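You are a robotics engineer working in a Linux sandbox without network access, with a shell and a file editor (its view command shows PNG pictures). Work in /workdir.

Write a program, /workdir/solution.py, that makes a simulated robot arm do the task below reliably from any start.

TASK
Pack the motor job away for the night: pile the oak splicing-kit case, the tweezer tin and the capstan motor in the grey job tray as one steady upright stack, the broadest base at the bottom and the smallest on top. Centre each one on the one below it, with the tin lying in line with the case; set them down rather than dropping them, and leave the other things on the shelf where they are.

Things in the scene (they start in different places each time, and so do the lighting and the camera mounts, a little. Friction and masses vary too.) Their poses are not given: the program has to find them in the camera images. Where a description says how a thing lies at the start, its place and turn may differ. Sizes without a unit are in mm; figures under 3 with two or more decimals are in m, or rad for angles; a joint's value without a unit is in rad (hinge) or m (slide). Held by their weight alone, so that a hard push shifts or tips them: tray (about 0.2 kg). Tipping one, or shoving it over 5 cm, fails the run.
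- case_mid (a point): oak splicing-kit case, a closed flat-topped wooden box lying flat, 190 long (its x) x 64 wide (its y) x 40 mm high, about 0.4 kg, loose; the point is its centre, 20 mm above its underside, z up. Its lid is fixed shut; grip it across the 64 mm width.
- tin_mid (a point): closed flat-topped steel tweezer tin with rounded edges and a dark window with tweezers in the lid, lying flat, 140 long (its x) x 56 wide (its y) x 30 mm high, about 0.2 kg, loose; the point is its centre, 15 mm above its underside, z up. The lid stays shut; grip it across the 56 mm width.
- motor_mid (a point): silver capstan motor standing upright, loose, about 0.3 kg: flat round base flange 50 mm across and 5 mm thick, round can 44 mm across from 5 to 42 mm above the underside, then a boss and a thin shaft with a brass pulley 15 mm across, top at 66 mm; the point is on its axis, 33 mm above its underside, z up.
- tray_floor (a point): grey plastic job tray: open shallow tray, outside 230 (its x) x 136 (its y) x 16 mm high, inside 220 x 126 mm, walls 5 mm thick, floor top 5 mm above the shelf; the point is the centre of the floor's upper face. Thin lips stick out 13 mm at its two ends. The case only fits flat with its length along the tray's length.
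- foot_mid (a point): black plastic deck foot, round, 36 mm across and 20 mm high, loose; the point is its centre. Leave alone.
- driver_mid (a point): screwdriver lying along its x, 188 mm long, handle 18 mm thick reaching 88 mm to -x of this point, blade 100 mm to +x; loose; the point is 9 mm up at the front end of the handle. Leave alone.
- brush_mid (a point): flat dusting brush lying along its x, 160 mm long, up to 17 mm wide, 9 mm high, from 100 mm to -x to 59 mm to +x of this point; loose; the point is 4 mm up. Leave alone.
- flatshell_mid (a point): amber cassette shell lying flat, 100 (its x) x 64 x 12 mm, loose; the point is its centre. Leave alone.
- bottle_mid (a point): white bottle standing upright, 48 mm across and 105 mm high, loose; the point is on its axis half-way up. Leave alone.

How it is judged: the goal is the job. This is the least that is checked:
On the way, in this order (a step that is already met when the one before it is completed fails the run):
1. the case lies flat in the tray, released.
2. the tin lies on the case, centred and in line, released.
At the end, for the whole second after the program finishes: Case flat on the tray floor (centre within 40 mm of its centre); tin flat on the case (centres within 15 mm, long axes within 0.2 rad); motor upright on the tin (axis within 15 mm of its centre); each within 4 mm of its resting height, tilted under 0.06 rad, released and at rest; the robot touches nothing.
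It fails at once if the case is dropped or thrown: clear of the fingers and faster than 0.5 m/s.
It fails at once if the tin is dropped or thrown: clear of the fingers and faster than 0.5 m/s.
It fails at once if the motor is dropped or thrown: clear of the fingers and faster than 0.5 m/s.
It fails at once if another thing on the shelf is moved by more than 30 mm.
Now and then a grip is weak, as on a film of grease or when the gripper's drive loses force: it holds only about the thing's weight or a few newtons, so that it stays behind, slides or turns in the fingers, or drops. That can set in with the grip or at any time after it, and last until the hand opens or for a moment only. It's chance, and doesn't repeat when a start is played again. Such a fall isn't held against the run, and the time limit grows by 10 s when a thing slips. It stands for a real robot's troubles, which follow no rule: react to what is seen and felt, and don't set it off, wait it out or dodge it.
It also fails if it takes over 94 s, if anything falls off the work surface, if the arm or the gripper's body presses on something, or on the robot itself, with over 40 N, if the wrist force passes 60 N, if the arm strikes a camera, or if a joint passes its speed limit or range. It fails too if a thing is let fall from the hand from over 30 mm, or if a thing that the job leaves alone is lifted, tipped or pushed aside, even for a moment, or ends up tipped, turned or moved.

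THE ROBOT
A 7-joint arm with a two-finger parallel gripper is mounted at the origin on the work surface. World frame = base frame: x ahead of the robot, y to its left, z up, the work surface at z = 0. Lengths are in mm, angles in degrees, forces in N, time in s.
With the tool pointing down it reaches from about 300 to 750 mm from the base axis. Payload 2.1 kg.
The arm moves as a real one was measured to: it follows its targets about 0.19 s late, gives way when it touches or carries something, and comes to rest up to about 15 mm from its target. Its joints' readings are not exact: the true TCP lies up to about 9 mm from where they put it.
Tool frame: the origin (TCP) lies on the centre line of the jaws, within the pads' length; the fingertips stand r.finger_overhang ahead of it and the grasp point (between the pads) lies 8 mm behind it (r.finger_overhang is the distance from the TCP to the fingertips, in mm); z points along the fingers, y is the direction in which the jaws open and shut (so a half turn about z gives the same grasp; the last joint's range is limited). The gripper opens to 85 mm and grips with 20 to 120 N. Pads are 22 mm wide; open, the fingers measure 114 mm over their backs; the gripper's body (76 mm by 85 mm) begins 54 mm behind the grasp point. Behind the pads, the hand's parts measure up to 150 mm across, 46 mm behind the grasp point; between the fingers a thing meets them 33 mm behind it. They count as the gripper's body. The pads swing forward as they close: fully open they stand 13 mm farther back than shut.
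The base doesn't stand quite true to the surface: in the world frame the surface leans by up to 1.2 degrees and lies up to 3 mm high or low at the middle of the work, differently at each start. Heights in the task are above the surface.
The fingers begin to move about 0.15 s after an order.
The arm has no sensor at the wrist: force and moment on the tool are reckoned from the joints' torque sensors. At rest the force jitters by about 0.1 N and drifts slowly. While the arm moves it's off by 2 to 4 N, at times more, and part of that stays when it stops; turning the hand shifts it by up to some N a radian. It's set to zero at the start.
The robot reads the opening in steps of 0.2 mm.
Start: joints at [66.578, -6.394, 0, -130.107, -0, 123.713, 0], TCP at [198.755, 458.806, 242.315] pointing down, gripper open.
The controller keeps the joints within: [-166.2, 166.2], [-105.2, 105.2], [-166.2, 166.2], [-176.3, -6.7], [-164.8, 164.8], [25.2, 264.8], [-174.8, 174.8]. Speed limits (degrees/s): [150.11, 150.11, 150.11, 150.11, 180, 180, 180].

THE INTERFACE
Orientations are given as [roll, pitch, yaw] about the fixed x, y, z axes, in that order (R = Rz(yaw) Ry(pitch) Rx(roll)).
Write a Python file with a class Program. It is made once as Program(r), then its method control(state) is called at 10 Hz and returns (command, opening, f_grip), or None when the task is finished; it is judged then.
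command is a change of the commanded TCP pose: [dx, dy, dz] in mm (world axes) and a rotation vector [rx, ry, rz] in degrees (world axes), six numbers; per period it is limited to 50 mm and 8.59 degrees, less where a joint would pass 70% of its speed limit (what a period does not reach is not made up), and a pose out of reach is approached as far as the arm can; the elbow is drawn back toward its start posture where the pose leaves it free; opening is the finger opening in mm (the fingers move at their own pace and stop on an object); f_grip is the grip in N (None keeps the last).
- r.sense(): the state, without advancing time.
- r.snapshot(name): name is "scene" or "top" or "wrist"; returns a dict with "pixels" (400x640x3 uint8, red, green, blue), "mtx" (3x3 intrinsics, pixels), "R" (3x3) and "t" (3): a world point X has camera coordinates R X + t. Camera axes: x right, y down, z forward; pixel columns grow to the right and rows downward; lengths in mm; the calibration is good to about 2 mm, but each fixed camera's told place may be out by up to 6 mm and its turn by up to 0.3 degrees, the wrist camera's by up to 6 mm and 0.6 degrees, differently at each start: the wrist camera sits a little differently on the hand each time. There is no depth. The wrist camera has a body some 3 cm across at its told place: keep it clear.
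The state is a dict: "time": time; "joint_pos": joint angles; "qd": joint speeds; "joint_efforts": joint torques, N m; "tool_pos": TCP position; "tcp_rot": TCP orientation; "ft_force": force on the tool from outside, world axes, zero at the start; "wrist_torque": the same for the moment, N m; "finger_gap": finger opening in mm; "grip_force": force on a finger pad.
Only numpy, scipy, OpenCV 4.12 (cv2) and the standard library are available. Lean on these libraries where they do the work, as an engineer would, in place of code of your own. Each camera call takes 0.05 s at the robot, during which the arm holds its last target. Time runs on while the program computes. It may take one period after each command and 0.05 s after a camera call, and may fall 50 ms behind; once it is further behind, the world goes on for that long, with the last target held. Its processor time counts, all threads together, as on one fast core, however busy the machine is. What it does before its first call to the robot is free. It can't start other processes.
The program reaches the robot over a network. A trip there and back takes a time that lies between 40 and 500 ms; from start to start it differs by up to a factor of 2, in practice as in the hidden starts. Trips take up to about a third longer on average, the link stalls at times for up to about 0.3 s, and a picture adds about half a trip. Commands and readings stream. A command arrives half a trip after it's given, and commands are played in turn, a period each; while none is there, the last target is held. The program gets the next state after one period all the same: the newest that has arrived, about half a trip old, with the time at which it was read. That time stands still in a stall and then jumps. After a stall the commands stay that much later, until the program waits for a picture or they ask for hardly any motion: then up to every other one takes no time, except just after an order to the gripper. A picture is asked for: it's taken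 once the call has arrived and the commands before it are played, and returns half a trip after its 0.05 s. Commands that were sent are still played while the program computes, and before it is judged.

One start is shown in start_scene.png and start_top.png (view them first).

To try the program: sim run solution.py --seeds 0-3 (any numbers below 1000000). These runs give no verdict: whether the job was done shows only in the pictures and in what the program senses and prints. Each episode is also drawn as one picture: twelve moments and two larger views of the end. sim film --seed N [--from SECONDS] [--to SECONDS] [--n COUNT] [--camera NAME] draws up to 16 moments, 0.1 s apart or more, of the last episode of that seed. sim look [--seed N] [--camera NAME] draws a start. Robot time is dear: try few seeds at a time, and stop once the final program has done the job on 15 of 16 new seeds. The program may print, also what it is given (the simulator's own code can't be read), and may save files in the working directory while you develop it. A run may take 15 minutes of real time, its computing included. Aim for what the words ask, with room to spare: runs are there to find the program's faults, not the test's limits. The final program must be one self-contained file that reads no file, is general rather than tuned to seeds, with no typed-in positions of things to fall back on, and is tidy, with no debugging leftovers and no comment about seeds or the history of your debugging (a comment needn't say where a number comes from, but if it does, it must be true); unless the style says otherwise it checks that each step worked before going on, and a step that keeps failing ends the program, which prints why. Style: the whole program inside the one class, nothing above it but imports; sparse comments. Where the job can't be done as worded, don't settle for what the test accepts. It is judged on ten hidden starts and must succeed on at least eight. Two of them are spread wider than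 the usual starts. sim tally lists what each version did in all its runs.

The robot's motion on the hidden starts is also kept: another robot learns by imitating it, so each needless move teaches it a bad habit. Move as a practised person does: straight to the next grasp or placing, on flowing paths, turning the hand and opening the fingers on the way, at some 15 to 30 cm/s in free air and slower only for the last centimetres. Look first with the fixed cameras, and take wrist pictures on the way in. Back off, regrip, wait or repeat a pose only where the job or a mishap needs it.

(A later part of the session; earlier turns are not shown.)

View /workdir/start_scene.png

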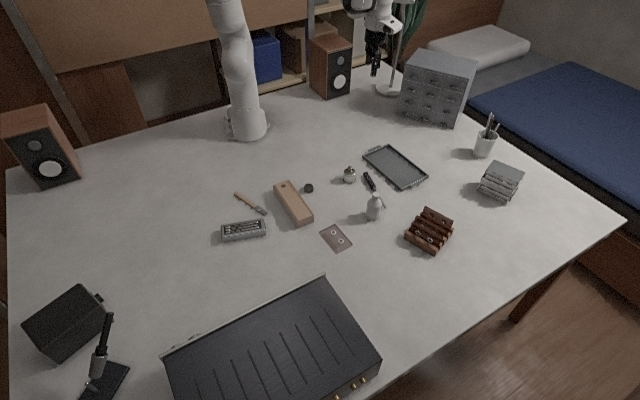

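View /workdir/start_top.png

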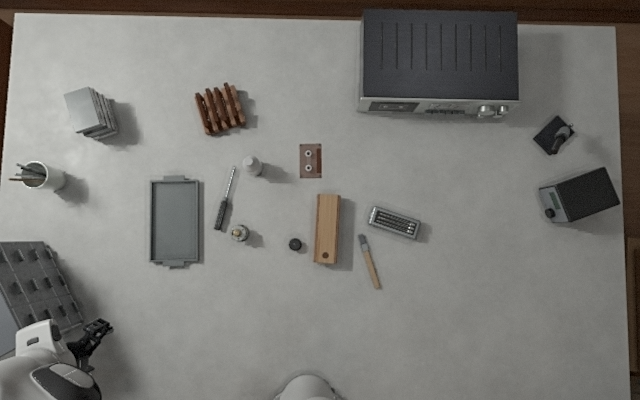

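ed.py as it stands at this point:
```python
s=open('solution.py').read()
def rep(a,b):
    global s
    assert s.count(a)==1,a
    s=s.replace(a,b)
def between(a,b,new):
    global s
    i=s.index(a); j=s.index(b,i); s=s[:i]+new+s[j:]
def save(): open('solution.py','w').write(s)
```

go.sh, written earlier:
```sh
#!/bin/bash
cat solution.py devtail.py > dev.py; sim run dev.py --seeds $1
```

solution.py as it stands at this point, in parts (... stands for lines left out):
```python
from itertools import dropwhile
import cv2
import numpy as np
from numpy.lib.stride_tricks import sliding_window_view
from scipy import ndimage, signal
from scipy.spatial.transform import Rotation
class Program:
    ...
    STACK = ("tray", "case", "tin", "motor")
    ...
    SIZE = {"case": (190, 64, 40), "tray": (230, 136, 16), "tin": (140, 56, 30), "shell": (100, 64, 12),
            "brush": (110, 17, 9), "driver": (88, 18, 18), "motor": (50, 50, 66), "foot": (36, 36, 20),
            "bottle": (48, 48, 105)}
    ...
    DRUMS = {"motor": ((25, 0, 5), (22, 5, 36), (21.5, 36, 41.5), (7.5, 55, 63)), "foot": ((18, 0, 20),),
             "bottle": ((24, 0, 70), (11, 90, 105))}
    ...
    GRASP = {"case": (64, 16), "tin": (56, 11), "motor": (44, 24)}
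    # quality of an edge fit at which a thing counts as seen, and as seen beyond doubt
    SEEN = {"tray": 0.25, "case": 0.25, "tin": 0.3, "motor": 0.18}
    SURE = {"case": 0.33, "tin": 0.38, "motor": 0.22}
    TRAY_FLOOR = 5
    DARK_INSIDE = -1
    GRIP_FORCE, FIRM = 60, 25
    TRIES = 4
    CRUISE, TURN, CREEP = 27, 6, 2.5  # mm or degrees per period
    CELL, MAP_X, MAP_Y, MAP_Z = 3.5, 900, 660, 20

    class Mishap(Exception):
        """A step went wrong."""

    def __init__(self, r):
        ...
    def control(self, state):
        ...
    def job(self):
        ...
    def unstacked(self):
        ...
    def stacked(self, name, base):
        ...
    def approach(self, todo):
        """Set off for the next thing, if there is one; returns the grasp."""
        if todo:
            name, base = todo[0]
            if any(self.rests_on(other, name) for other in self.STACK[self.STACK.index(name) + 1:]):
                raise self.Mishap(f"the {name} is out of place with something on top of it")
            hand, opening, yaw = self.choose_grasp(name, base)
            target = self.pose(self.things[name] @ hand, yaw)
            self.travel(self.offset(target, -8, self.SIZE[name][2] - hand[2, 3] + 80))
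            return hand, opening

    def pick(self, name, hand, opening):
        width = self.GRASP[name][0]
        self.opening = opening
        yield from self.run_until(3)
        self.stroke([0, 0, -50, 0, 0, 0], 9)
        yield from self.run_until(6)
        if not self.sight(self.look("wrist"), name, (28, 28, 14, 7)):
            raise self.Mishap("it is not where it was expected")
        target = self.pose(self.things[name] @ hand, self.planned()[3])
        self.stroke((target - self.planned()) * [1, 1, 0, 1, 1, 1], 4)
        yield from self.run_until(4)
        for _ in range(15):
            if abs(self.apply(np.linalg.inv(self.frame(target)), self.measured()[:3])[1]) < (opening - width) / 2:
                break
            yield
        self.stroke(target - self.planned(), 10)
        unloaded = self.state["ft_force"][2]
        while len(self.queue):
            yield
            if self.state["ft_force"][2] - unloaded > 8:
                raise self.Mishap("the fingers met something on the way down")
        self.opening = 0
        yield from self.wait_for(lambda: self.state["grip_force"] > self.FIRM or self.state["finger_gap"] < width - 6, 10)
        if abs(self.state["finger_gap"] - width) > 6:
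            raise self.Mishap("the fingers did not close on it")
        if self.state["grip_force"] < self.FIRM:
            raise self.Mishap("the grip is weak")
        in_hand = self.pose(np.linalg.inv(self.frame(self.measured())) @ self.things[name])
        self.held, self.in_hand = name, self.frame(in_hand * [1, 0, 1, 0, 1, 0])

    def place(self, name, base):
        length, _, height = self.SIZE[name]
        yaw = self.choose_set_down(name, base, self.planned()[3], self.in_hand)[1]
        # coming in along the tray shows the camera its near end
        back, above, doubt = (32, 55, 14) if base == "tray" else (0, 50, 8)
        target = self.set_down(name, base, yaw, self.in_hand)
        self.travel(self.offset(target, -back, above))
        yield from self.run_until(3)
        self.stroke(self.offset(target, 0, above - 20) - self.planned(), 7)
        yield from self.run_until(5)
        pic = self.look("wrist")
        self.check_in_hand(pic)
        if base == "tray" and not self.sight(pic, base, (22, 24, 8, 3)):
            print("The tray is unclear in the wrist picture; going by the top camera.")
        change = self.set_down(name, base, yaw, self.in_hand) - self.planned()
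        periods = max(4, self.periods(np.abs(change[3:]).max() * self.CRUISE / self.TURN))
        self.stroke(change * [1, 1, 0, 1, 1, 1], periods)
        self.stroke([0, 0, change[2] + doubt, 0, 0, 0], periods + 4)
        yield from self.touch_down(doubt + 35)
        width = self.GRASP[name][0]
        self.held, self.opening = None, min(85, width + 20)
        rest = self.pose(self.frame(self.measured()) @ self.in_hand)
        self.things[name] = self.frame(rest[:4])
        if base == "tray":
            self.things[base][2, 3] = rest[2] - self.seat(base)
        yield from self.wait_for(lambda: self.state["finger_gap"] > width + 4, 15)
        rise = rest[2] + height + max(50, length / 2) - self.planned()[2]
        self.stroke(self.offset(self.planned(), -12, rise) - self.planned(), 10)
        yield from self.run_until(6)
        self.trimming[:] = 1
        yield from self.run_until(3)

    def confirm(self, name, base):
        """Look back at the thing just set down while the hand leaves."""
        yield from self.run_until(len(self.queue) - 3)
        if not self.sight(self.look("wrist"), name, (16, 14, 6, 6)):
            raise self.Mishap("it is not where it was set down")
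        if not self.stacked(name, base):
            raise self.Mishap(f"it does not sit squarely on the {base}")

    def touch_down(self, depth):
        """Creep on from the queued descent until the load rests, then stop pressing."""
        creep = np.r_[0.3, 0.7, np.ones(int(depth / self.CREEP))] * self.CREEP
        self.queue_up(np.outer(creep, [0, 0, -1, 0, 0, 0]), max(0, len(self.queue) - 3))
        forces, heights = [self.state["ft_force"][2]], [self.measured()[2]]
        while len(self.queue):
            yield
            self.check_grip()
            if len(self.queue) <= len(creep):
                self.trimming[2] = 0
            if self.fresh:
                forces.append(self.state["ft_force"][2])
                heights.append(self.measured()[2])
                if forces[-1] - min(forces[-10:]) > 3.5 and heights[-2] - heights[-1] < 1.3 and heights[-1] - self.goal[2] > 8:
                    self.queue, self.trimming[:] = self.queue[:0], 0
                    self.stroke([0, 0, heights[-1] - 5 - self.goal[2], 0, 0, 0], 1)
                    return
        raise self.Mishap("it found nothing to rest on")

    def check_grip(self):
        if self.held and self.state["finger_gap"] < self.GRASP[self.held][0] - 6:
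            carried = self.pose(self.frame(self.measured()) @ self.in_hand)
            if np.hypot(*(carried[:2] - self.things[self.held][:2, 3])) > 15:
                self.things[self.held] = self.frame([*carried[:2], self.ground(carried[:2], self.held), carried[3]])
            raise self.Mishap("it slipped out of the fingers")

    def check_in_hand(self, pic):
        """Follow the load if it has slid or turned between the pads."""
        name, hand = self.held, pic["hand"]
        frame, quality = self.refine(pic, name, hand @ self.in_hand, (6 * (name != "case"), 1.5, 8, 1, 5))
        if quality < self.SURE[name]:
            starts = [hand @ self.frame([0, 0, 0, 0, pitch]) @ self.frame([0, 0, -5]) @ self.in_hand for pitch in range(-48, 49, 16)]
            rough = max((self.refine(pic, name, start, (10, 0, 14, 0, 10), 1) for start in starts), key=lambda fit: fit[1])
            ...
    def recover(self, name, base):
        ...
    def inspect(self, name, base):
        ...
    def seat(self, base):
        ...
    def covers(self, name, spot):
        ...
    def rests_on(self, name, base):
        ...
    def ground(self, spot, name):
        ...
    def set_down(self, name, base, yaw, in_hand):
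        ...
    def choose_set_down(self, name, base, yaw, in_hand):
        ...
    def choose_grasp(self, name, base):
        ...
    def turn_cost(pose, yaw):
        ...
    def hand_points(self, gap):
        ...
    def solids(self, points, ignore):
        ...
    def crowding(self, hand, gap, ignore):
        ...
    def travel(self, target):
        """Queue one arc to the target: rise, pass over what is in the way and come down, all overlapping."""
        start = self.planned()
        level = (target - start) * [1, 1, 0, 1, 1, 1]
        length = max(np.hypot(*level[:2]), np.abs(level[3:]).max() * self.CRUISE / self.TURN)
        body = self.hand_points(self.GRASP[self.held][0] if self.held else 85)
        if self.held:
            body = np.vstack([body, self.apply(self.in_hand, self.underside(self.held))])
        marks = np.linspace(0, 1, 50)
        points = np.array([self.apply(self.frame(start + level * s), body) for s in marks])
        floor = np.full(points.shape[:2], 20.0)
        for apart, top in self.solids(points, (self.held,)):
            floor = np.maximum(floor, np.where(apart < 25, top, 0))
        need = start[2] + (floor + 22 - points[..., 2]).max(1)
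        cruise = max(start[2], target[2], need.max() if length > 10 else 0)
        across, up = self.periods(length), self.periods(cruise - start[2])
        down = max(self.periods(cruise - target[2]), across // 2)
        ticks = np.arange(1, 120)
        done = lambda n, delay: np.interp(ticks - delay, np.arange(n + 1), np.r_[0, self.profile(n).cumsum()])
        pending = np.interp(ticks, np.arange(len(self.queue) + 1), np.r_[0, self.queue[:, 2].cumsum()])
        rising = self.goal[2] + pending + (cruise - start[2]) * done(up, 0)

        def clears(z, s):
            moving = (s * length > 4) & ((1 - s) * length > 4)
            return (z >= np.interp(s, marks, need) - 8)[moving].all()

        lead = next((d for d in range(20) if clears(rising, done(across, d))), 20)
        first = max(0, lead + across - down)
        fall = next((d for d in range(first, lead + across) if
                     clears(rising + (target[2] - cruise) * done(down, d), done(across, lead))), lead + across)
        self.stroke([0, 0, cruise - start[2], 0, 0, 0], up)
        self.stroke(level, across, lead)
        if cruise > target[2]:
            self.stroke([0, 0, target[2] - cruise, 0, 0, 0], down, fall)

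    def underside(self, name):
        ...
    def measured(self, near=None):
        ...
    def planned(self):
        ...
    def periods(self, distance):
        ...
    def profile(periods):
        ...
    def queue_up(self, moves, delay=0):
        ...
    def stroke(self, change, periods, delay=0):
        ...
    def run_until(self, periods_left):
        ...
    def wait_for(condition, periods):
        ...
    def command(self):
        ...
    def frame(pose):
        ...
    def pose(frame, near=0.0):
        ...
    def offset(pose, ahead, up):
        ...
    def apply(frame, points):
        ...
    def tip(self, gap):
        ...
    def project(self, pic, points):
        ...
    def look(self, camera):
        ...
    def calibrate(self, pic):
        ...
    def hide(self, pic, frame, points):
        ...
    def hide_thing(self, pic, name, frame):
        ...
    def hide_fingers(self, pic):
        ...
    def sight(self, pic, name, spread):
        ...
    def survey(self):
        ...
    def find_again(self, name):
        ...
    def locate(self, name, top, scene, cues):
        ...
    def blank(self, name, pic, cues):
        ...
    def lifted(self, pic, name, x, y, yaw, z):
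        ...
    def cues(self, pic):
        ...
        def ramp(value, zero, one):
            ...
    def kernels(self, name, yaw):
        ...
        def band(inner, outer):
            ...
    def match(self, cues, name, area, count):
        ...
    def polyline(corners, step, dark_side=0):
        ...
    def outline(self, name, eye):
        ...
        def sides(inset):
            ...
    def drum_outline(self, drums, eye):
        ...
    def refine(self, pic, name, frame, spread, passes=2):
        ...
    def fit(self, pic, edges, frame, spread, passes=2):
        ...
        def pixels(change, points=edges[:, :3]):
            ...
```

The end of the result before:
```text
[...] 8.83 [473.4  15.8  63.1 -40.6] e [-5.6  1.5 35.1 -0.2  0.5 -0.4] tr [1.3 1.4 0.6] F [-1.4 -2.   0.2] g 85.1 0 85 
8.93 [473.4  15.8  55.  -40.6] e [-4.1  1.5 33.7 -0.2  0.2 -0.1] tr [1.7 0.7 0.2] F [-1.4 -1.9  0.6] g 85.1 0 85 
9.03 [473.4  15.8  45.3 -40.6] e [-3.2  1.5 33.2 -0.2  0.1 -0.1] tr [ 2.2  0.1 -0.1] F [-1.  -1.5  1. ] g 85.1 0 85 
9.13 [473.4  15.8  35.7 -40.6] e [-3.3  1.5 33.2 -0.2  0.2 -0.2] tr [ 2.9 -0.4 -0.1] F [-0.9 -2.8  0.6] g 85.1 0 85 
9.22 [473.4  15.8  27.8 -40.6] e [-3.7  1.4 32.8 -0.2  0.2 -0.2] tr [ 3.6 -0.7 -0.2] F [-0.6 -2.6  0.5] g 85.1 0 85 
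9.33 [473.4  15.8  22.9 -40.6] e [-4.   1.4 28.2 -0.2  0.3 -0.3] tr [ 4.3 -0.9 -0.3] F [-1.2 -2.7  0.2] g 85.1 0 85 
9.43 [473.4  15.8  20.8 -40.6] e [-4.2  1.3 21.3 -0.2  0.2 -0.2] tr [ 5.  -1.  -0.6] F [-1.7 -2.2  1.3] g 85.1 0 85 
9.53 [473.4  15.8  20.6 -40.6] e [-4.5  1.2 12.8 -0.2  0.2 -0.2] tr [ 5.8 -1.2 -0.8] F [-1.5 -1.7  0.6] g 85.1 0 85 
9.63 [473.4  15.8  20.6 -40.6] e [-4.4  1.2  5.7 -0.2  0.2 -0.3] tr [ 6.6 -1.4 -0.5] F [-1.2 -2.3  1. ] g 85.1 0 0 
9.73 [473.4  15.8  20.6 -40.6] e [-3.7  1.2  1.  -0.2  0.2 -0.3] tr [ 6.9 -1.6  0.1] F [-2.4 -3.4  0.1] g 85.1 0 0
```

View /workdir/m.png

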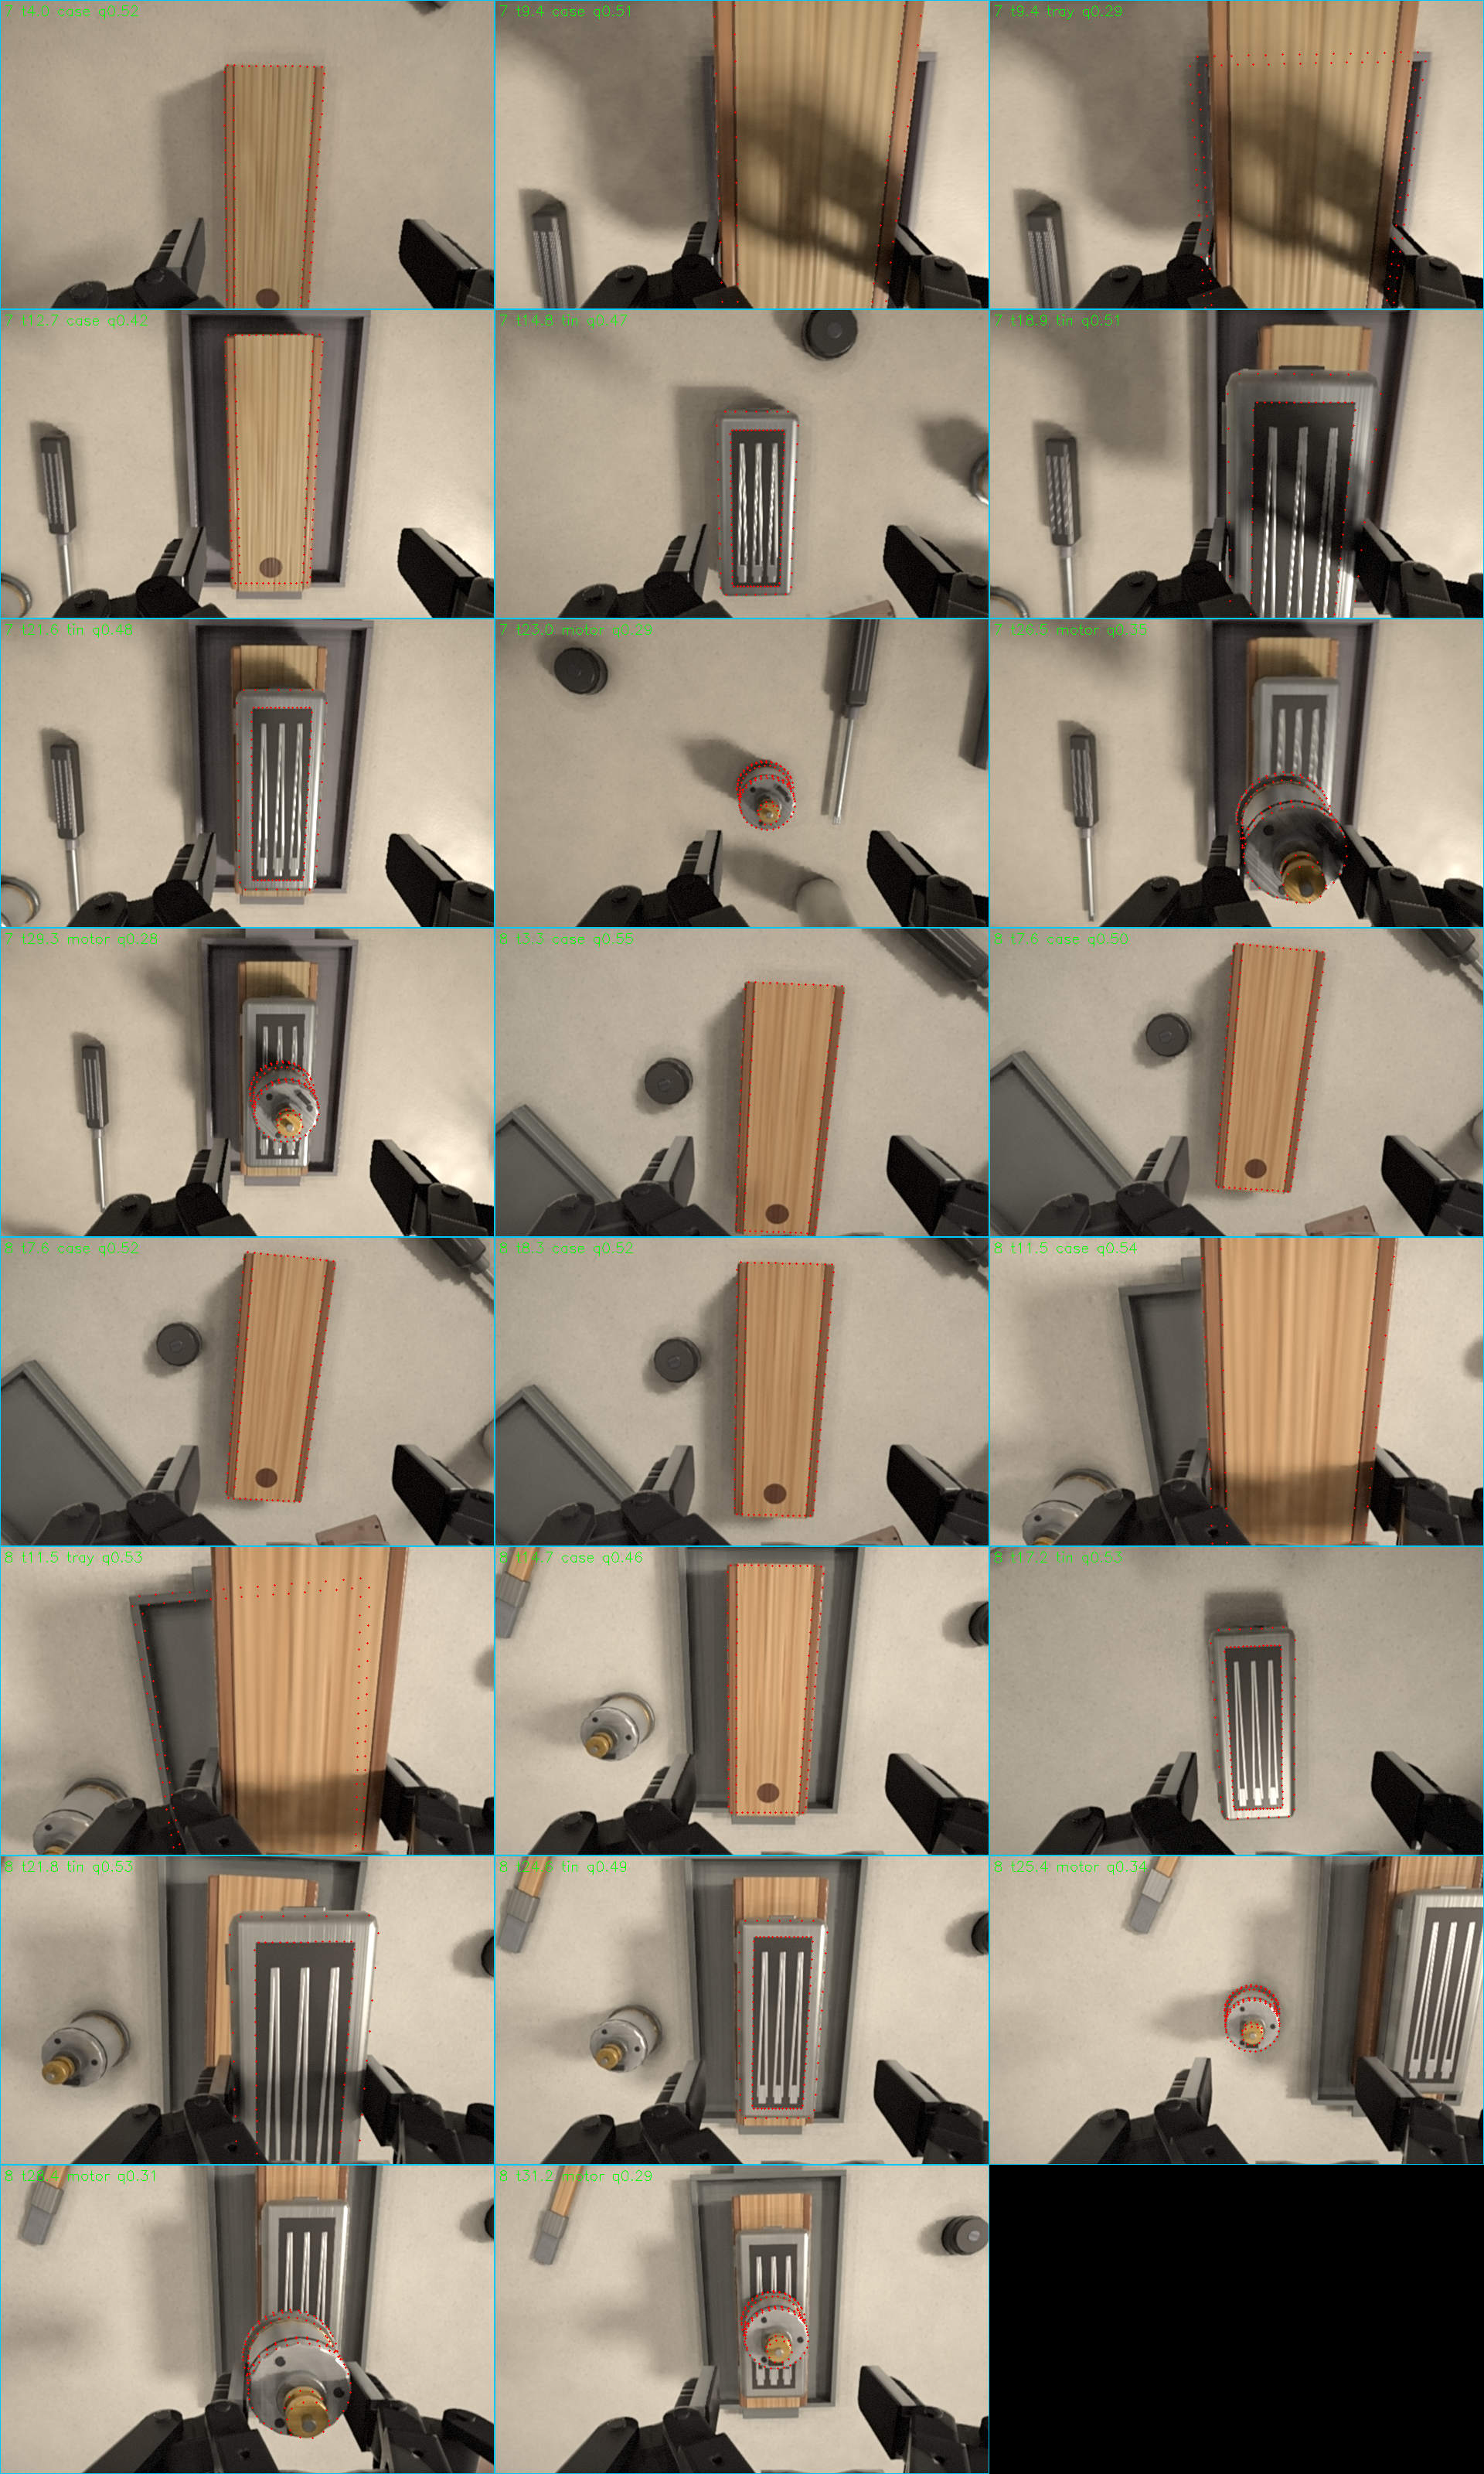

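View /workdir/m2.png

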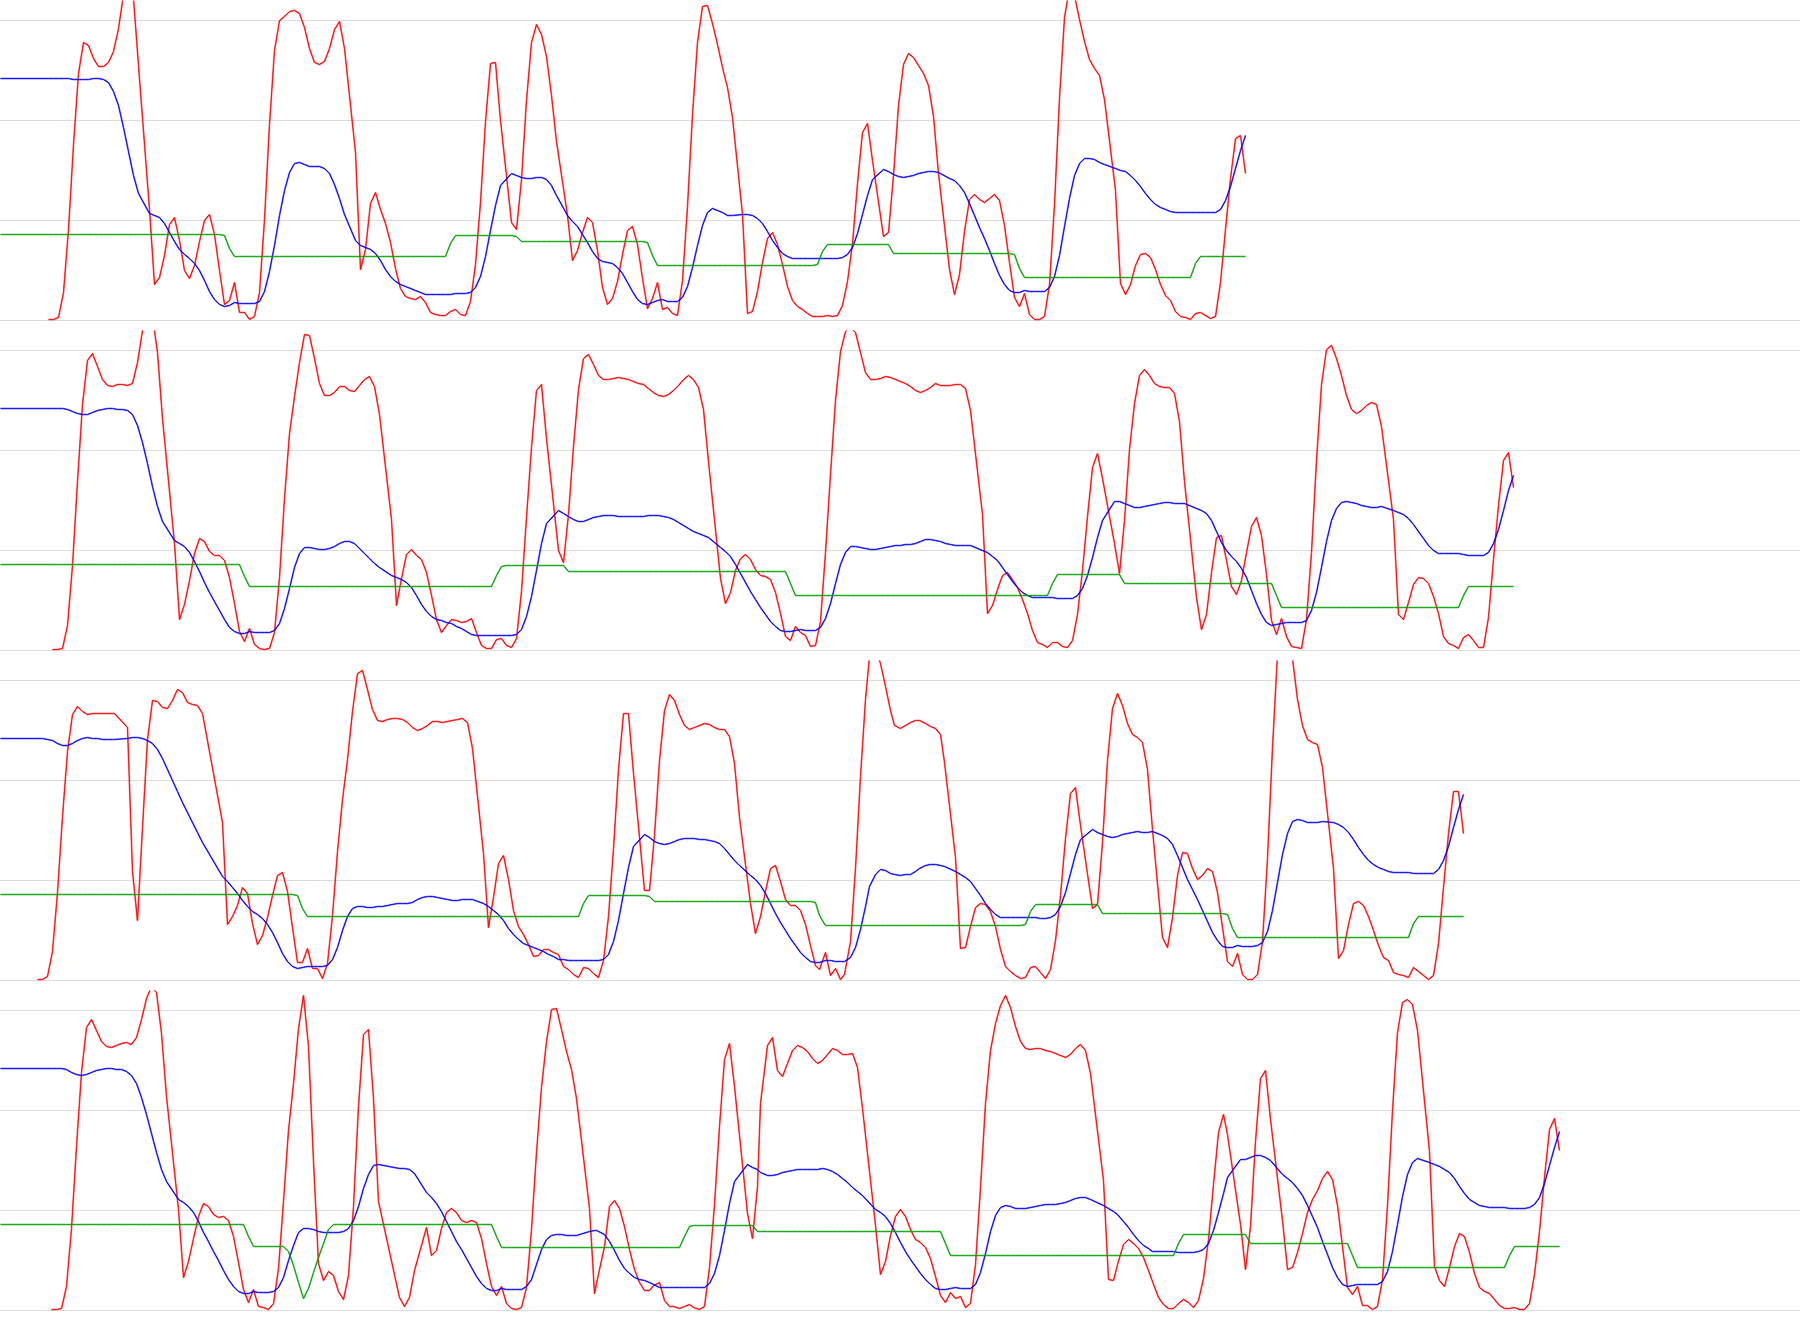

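```bash
cd /workdir; python3 - <<'E'
from ed import *
between('    def pick(self','    def confirm(self','''    def pick(self, name, hand, opening):
        width = self.GRASP[name][0]
        self.opening = opening
        yield from self.run_until(5)
        self.stroke([0, 0, -55, 0, 0, 0], 10)
        yield from self.run_until(6)
        if not self.sight(self.look("wrist"), name, (28, 28, 14, 7)):
            raise self.Mishap("it is not where it was expected")
        target = self.pose(self.things[name] @ hand, self.planned()[3])
        self.stroke((target - self.planned()) * [1, 1, 0, 1, 1, 1], 4)
        self.stroke(target - self.planned(), 12)
        while self.goal[2] > self.things[name][2, 3] + self.SIZE[name][2] + 10:
            yield
        for _ in range(15):  # hold the descent only while a finger would land on the thing
            if abs(self.apply(np.linalg.inv(self.frame(target)), self.measured()[:3])[1]) < (opening - width) / 2 - 1:
                break
            self.queue = np.pad(self.queue, ((1, 0), (0, 0)))
            yield
        unloaded = self.state["ft_force"][2]
        while len(self.queue):
            yield
            if self.state["ft_force"][2] - unloaded > 8:
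                raise self.Mishap("the fingers met something on the way down")
        self.opening = width - 14
        yield from self.wait_for(lambda: self.state["grip_force"] > self.FIRM or self.state["finger_gap"] < width - 6, 12)
        if abs(self.state["finger_gap"] - width) > 6:
            raise self.Mishap("the fingers did not close on it")
        if self.state["grip_force"] < self.FIRM:
            raise self.Mishap("the grip is weak")
        in_hand = self.pose(np.linalg.inv(self.frame(self.measured())) @ self.things[name])
        self.held, self.in_hand = name, self.frame(in_hand * [1, 0, 1, 0, 1, 0])

    def place(self, name, base):
        yaw = self.choose_set_down(name, base, self.planned()[3], self.in_hand)[1]
        target = self.set_down(name, base, yaw, self.in_hand)
        lead_in = self.offset(target, 0, 60)
        if base == "tray":  # coming in on a slant lets the camera see a corner of the tray past the case
            side = self.apply(np.linalg.inv(self.frame(target)), self.planned()[:3])[1]
            lead_in[:2] = self.apply(self.frame(target), [-38, np.copysign(48, side), 0])[:2]
        self.travel(lead_in)
        yield from self.run_until(3 if base == "tray" else 5)
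        self.stroke(self.offset(target, 0, 32) - self.planned(), 8)
        yield from self.run_until(6 if base == "tray" else 4)
        pic = self.look("wrist")
        self.check_in_hand(pic)
        if base == "tray" and not self.sight(pic, base, (22, 24, 8, 3)):
            print("The tray is unclear in the wrist picture; going by the top camera.")
        if not (yield from self.lower(name, base, yaw)):
            print(f"The {name}: it touched down too early.")
            self.stroke([0, 0, 20, 0, 0, 0], 4)
            yield from self.run_until(0)
            self.trimming[:] = 1
            self.check_in_hand(self.look("wrist"))
            yield from self.lower(name, base, yaw)
        yield from self.release(name, base)

    def lower(self, name, base, yaw):
        """Bring the load down until it rests; false if that happens well above its base."""
        doubt = 14 if base == "tray" else 7
        target = self.set_down(name, base, yaw, self.in_hand)
        change = target - self.planned()
        periods = max(4, self.periods(np.abs(change[3:]).max() * self.CRUISE / self.TURN))
        self.stroke(change * [1, 1, 0, 1, 1, 1], periods)
        self.stroke([0, 0, change[2] + doubt, 0, 0, 0], periods + 4)
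        creep = np.r_[0.3, 0.7, np.ones(int((doubt + 35) / self.CREEP))] * self.CREEP
        self.queue_up(np.outer(creep, [0, 0, -1, 0, 0, 0]), len(self.queue) - 3)
        forces, heights = [self.state["ft_force"][2]], [self.measured()[2]]
        while len(self.queue):
            yield
            self.check_grip()
            if len(self.queue) <= len(creep):
                self.trimming[2] = 0
            if self.fresh:
                forces.append(self.state["ft_force"][2])
                heights.append(self.measured()[2])
                stalled = heights[-2] - heights[-1] < 1.3 and heights[-1] - self.goal[2] > 8
                if stalled and forces[-1] - min(forces[-10:]) > 3.5:
                    self.queue, self.trimming[:] = self.queue[:0], 0
                    self.stroke([0, 0, heights[-1] - 5 - self.goal[2], 0, 0, 0], 1)
                    return heights[-1] < target[2] + doubt + 5
        raise self.Mishap("it found nothing to rest on")

    def release(self, name, base):
        length, _, height = self.SIZE[name]
        width = self.GRASP[name][0]
        rest = self.pose(self.frame(self.measured()) @ self.in_hand)
        self.things[name] = self.frame(rest[:4])
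        if base == "tray":
            self.things[base][2, 3] = rest[2] - self.seat(base)
        self.held, self.opening = None, min(85, width + 20)
        yield from self.wait_for(lambda: self.state["finger_gap"] > width + 4, 15)
        rise = rest[2] + height + max(50, length / 2) - self.planned()[2]
        self.stroke(self.offset(self.planned(), -12, rise) - self.planned(), 10)
        yield from self.run_until(6)
        self.trimming[:] = 1
        yield from self.run_until(4)

''')
between('    def touch_down','    def check_grip','')
rep('yield from self.run_until(len(self.queue) - 3)','yield from self.run_until(len(self.queue) - 4)')
rep("self.SIZE[name][2] - hand[2, 3] + 80))","self.SIZE[name][2] - hand[2, 3] + 95))")
rep('CRUISE, TURN, CREEP = 27, 6, 2.5','CRUISE, TURN, CREEP = 25, 6, 2.5')
rep('across, up = self.periods(length), self.periods(cruise - start[2])','across, up = self.periods(length), self.periods(1.5 * (cruise - start[2]))')
rep('down = max(self.periods(cruise - target[2]), across // 2)','down = max(self.periods(1.5 * (cruise - target[2])), 2 * across // 3)')
save()
E
cat > fault.py <<'E'

Logged=Program
class Program(Logged):
    PLAN=FAULTPLAN
    def control(s,st):
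        c=Logged.control(s,st)
        name,dist=s.PLAN
        if c and s.held==name and not hasattr(s,'t0'):
            b=s.things[s.STACK[s.STACK.index(name)-1]]
            if np.hypot(*(s.measured()[:2]-b[:2,3]))<dist: s.t0=st['time']; print('   TEST DROP',st['time'],s.measured())
        if c and hasattr(s,'t0') and st['time']<s.t0+.15: return c[0],s.GRASP[name][0]+14,c[2]
        return c
E
cat > gof.sh <<'E'
#!/bin/bash
(cat solution.py devtail.py; sed "s/FAULTPLAN/('$2',$3)/" fault.py) > droptest.py; sim run droptest.py --seeds $1
E
chmod +x gof.sh; ./go.sh 18; ./gof.sh 8 tin 150; ./gof.sh 9 motor 330;  ./gof.sh 10 case 150
```

```text
seed 18: ran (30.42 s, 0.2 s of it while the program computed)
  peaks (forces smoothed over 0.04 s; joint_speed as a share of its limit): {'wrist_N': 11.49, 'joint_speed': 0.27}
  printed:
    4.0 see case q0.49 [ 409.1 -289.4   -5.   -54.8] d [10.9 -9.1 -5.  -0.4  0.   0. ]
    9.4 inhand q0.54 0.54 [ -4.   -0.  -17.3   0.   -0.    0. ] [ -4.   -0.1 -12.8   0.3  -1.2  -0. ]
    9.4 see tray q0.32 [437.2 415.8  -3.   -1.9] d [ 1.5 -2.2 -3.   1.5  0.   0. ]
    12.2 see case q0.40 [440.  415.    3.   -1.7] d [-0.7 -0.3 -2.7  0.1  0.   0. ]
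       STACKED case [ 2.8 -0.6  2.3  0.2]
    14.2 see tin q0.49 [573.4 -42.6   0.1  -1.5] d [  4.  -13.4   0.1  -0.2   0.    0. ]
    18.6 inhand q0.51 0.51 [ -1.7  -0.  -19.8   0.    0.2   0. ] [ -2.7   0.1 -17.5   0.    0.1   0. ]
    21.2 see tin q0.48 [443.7 414.4  45.9  -1.7] d [ 3.2 -1.3  0.3 -0.2  0.   0. ]
       STACKED tin [ 3.7 -0.5 42.9 -0. ]
    22.5 see motor q0.29 [563.4 151.2  -2.   -1.5] d [ 7.6 -8.5 -2.   0.2  0.   0. ]
    26.2 inhand q0.33 0.33 [ -0.9  -0.  -34.9   0.    0.1   0. ] [ -2.6   0.3 -32.4  -0.1  -0.8  -0. ]
    29.0 see motor q0.26 [447.7 415.8  72.6  -1.4] d [ 2.8 -0.  -0.9  0.   0.   0. ]
       STACKED motor [ 4.   1.5 26.7  0.3]
    Stack complete.
    data/run009.pkl
seed 18 drawn, picture: /workdir/pics/film_35_18.png
1 run
seed 8: ran (19.08 s, 0.32 s of it while the program computed)
  peaks (forces smoothed over 0.04 s; joint_speed as a share of its limit): {'wrist_N': 9.9, 'joint_speed': 0.3}
  printed:
    2.8 see case q0.51 [487.8 111.6  -3.1  19.9] d [ 5.6 -2.7 -3.1  0.3  0.   0. ]
    6.3 inhand q0.55 0.55 [ -2.   -0.  -21.    0.    0.1   0. ] [ -2.   -0.1 -18.2   0.1   0.2   0. ]
    6.3 see tray q0.43 [ 404.9 -148.8    2.     3.2] d [ 4.3 -1.5  2.   0.6  0.   0. ]
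    9.3 see case q0.47 [ 405.8 -150.3    4.4    3.1] d [-0.3 -1.3 -0.8 -0.1  0.   0. ]
       STACKED case [ 0.8 -1.6  4.2 -0.1]
    10.3 see tin q0.51 [ 341.1 -355.9   -0.8  -29.4] d [ 2.8 -0.7 -0.8 -0.2  0.   0. ]
       TEST DROP 13.1583 [ 376.3 -293.6   99.8  -18.3   -0.6    0.6]
       weak 13.5 0.0 67.689
       weak 13.6 0.0 69.966
    13.7 inhand q0.18 0.13 [ -1.9  -0.  -18.8   0.    0.1   0. ] [-20.7  -1.  -29.2  -0.1  13.2  -0. ]
       weak 13.7 0.0 56.925
    The tin: it slipped out of the fingers.
    15.4 inspect False 0.31 0.32 [ 402.1 -150.1   44.4    1.8    0.     0. ]
    Stopped: the tin is not to be seen
    data/run010.pkl
seed 8 drawn, picture: /workdir/pics/film_36_8.png
1 run
seed 9: ran (47.15 s, 0.35 s of it while the program computed)
  peaks (forces smoothed over 0.04 s; joint_speed as a share of its limit): {'wrist_N': 11.93, 'joint_speed': 0.36}
  printed:
    2.4 see case q0.47 [409.2 199.2  -2.8  87.3] d [-7.7  1.3 -2.8  0.2  0.   0. ]
    6.5 inhand q0.56 0.56 [ -0.6   0.  -21.    0.    0.2   0. ] [ -0.6   0.2 -18.6  -0.2   1.4  -0. ]
    6.5 see tray q0.44 [532.  412.6   0.1   2.4] d [ 3.6 -6.1  0.1  0.3  0.   0. ]
    9.5 see case q0.43 [537.8 414.3  -0.1   2.1] d [ 5.2  0.4 -3.4  0.   0.   0. ]
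       STACKED case [ 5.9  1.4  1.6 -0.3]
    12.7 see tin q0.46 [ 492.4 -342.7   -2.6   28.7] d [-12.5  -6.2  -2.6  -0.6   0.    0. ]
       weak 15.0 16.969270706176758 55.683
       weak 15.1 10.674044787883759 55.683
    The tin: it slipped out of the fingers.
    16.5 inspect True 0.44 0.47 [ 496.6 -349.1   -2.3   28.1    0.     0. ]
    17.2 see tin q0.43 [ 496.8 -348.9   -3.1   28.5] d [ 0.3 -0.  -0.8  0.3  0.   0. ]
    22.8 inhand q0.48 0.48 [ -0.3   0.  -18.7   0.   -0.1   0. ] [  0.4   0.  -13.8  -0.1   1.6   0. ]
    25.5 see tin q0.45 [543.8 414.1  38.3   0.9] d [ 2.5 -0.7 -2.5 -0.8  0.   0. ]
       STACKED tin [ 6.  -0.5 38.4 -1.2]
    28.2 see motor q0.25 [ 499.5 -199.1    0.8    1.9] d [ -9.1 -12.6   0.8  -0.2   0.    0. ]
       TEST DROP 31.925 [513.5  98.5 161.6   2.2  -0.6   0.4]
       weak 32.2 0.0 54.027
       weak 32.3 0.0 57.96
       weak 32.4 0.0 45.95399999999999
    The motor: it slipped out of the fingers.
    33.9 inspect False 0.14 0.13 [527.4 243.3   0.    2.1   0.    0. ]
    38.9 inspect True 0.28 0.29 [509.9 186.2  -1.7  -1.5   0.    0. ]
    39.4 see motor q0.29 [509.  185.9   0.3  -0.3] d [-0.9 -0.3  2.  -0.3  0.   0. ]
    42.8 inhand q0.33 0.33 [ -0.4  -0.  -32.5   0.    0.1   0. ] [  0.4   0.3 -35.7  -0.1   0.8  -0. ]
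    45.7 see motor q0.27 [546.4 414.6  69.6  -1.1] d [ 2.  -0.8  0.1 -0.8  0.   0. ]
       STACKED motor [ 2.5  0.5 31.3 -2. ]
    Stack complete.
    data/run011.pkl
seed 9 drawn, picture: /workdir/pics/film_37_9.png
1 run
seed 10: ran (32.69 s, 0.37 s of it while the program computed)
  peaks (forces smoothed over 0.04 s; joint_speed as a share of its limit): {'wrist_N': 11.36, 'joint_speed': 0.3}
  printed:
    3.2 see case q0.51 [537.2 -23.   -3.3 -51.3] d [10.  -3.8 -3.3 -0.3  0.   0. ]
       TEST DROP 6.2667 [485.6  54.4  78.9 -30.4   1.    0.2]
       weak 6.6 0.0 75.762
    6.7 inhand q0.09 0.13 [ -1.3  -0.  -20.7   0.   -0.    0. ] [ -3.    0.2 -20.1   0.2  19.6   0.1]
    6.7 see tray q0.50 [449.7 179.9  -0.9  -3.3] d [ 0.3 -2.4 -0.9  0.3  0.   0. ]
       weak 6.7 0.0 78.039
    The case: it slipped out of the fingers.
    8.4 inspect True 0.49 0.51 [435.3 125.9   3.9 -11.    0.    0. ]
    9.1 see case q0.48 [435.4 126.    1.5 -11. ] d [ 0.   0.1 -2.4 -0.   0.   0. ]
       weak 11.1 21.771142780780792 63.75599999999999
       weak 11.2 21.3972669839859 63.75599999999999
       weak 11.3 21.358615458011627 63.75599999999999
       weak 11.4 20.39288878440857 63.75599999999999
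    11.6 inhand q0.57 0.57 [ -1.1  -0.  -21.7   0.   -0.1   0. ] [ -1.1   0.3 -12.1  -0.    1.4   0. ]
    11.6 see tray q0.32 [458.1 173.6   1.1  -3.1] d [ 8.8 -5.8  2.   0.2  0.   0. ]
    14.6 see case q0.48 [460.9 173.7   6.7  -3.4] d [ 0.3 -1.8 -0.4 -0.4  0.   0. ]
       STACKED case [ 2.8  0.3  4.6 -0.3]
    15.7 see tin q0.49 [553.7 383.6   1.2   3. ] d [ 8.  -9.3  1.2  1.   0.   0. ]
    19.1 inhand q0.52 0.52 [ -1.8  -0.  -19.3   0.   -0.    0. ] [ -4.4  -0.  -16.4   0.2   1.   -0. ]
    21.9 see tin q0.48 [462.6 171.2  46.2  -3.5] d [ 2.4 -1.3 -1.9 -0.1  0.   0. ]
       STACKED tin [ 1.8 -2.4 39.5 -0.1]
    24.1 see motor q0.27 [ 476.4 -346.4   -2.9   -3.4] d [ -1.4 -16.1  -2.9   0.    0.    0. ]
    28.6 inhand q0.30 0.30 [ -2.3  -0.  -33.7   0.    0.2   0. ] [ -4.    0.2 -32.3   0.1   2.1   0. ]
    31.2 see motor q0.27 [468.  170.3  77.2  -3.7] d [ 4.5 -1.8  0.2 -0.3  0.   0. ]
       STACKED motor [ 5.4 -0.6 31.  -0.2]
    Stack complete.
    data/run012.pkl
seed 10 drawn, picture: /workdir/pics/film_38_10.png
1 run
```

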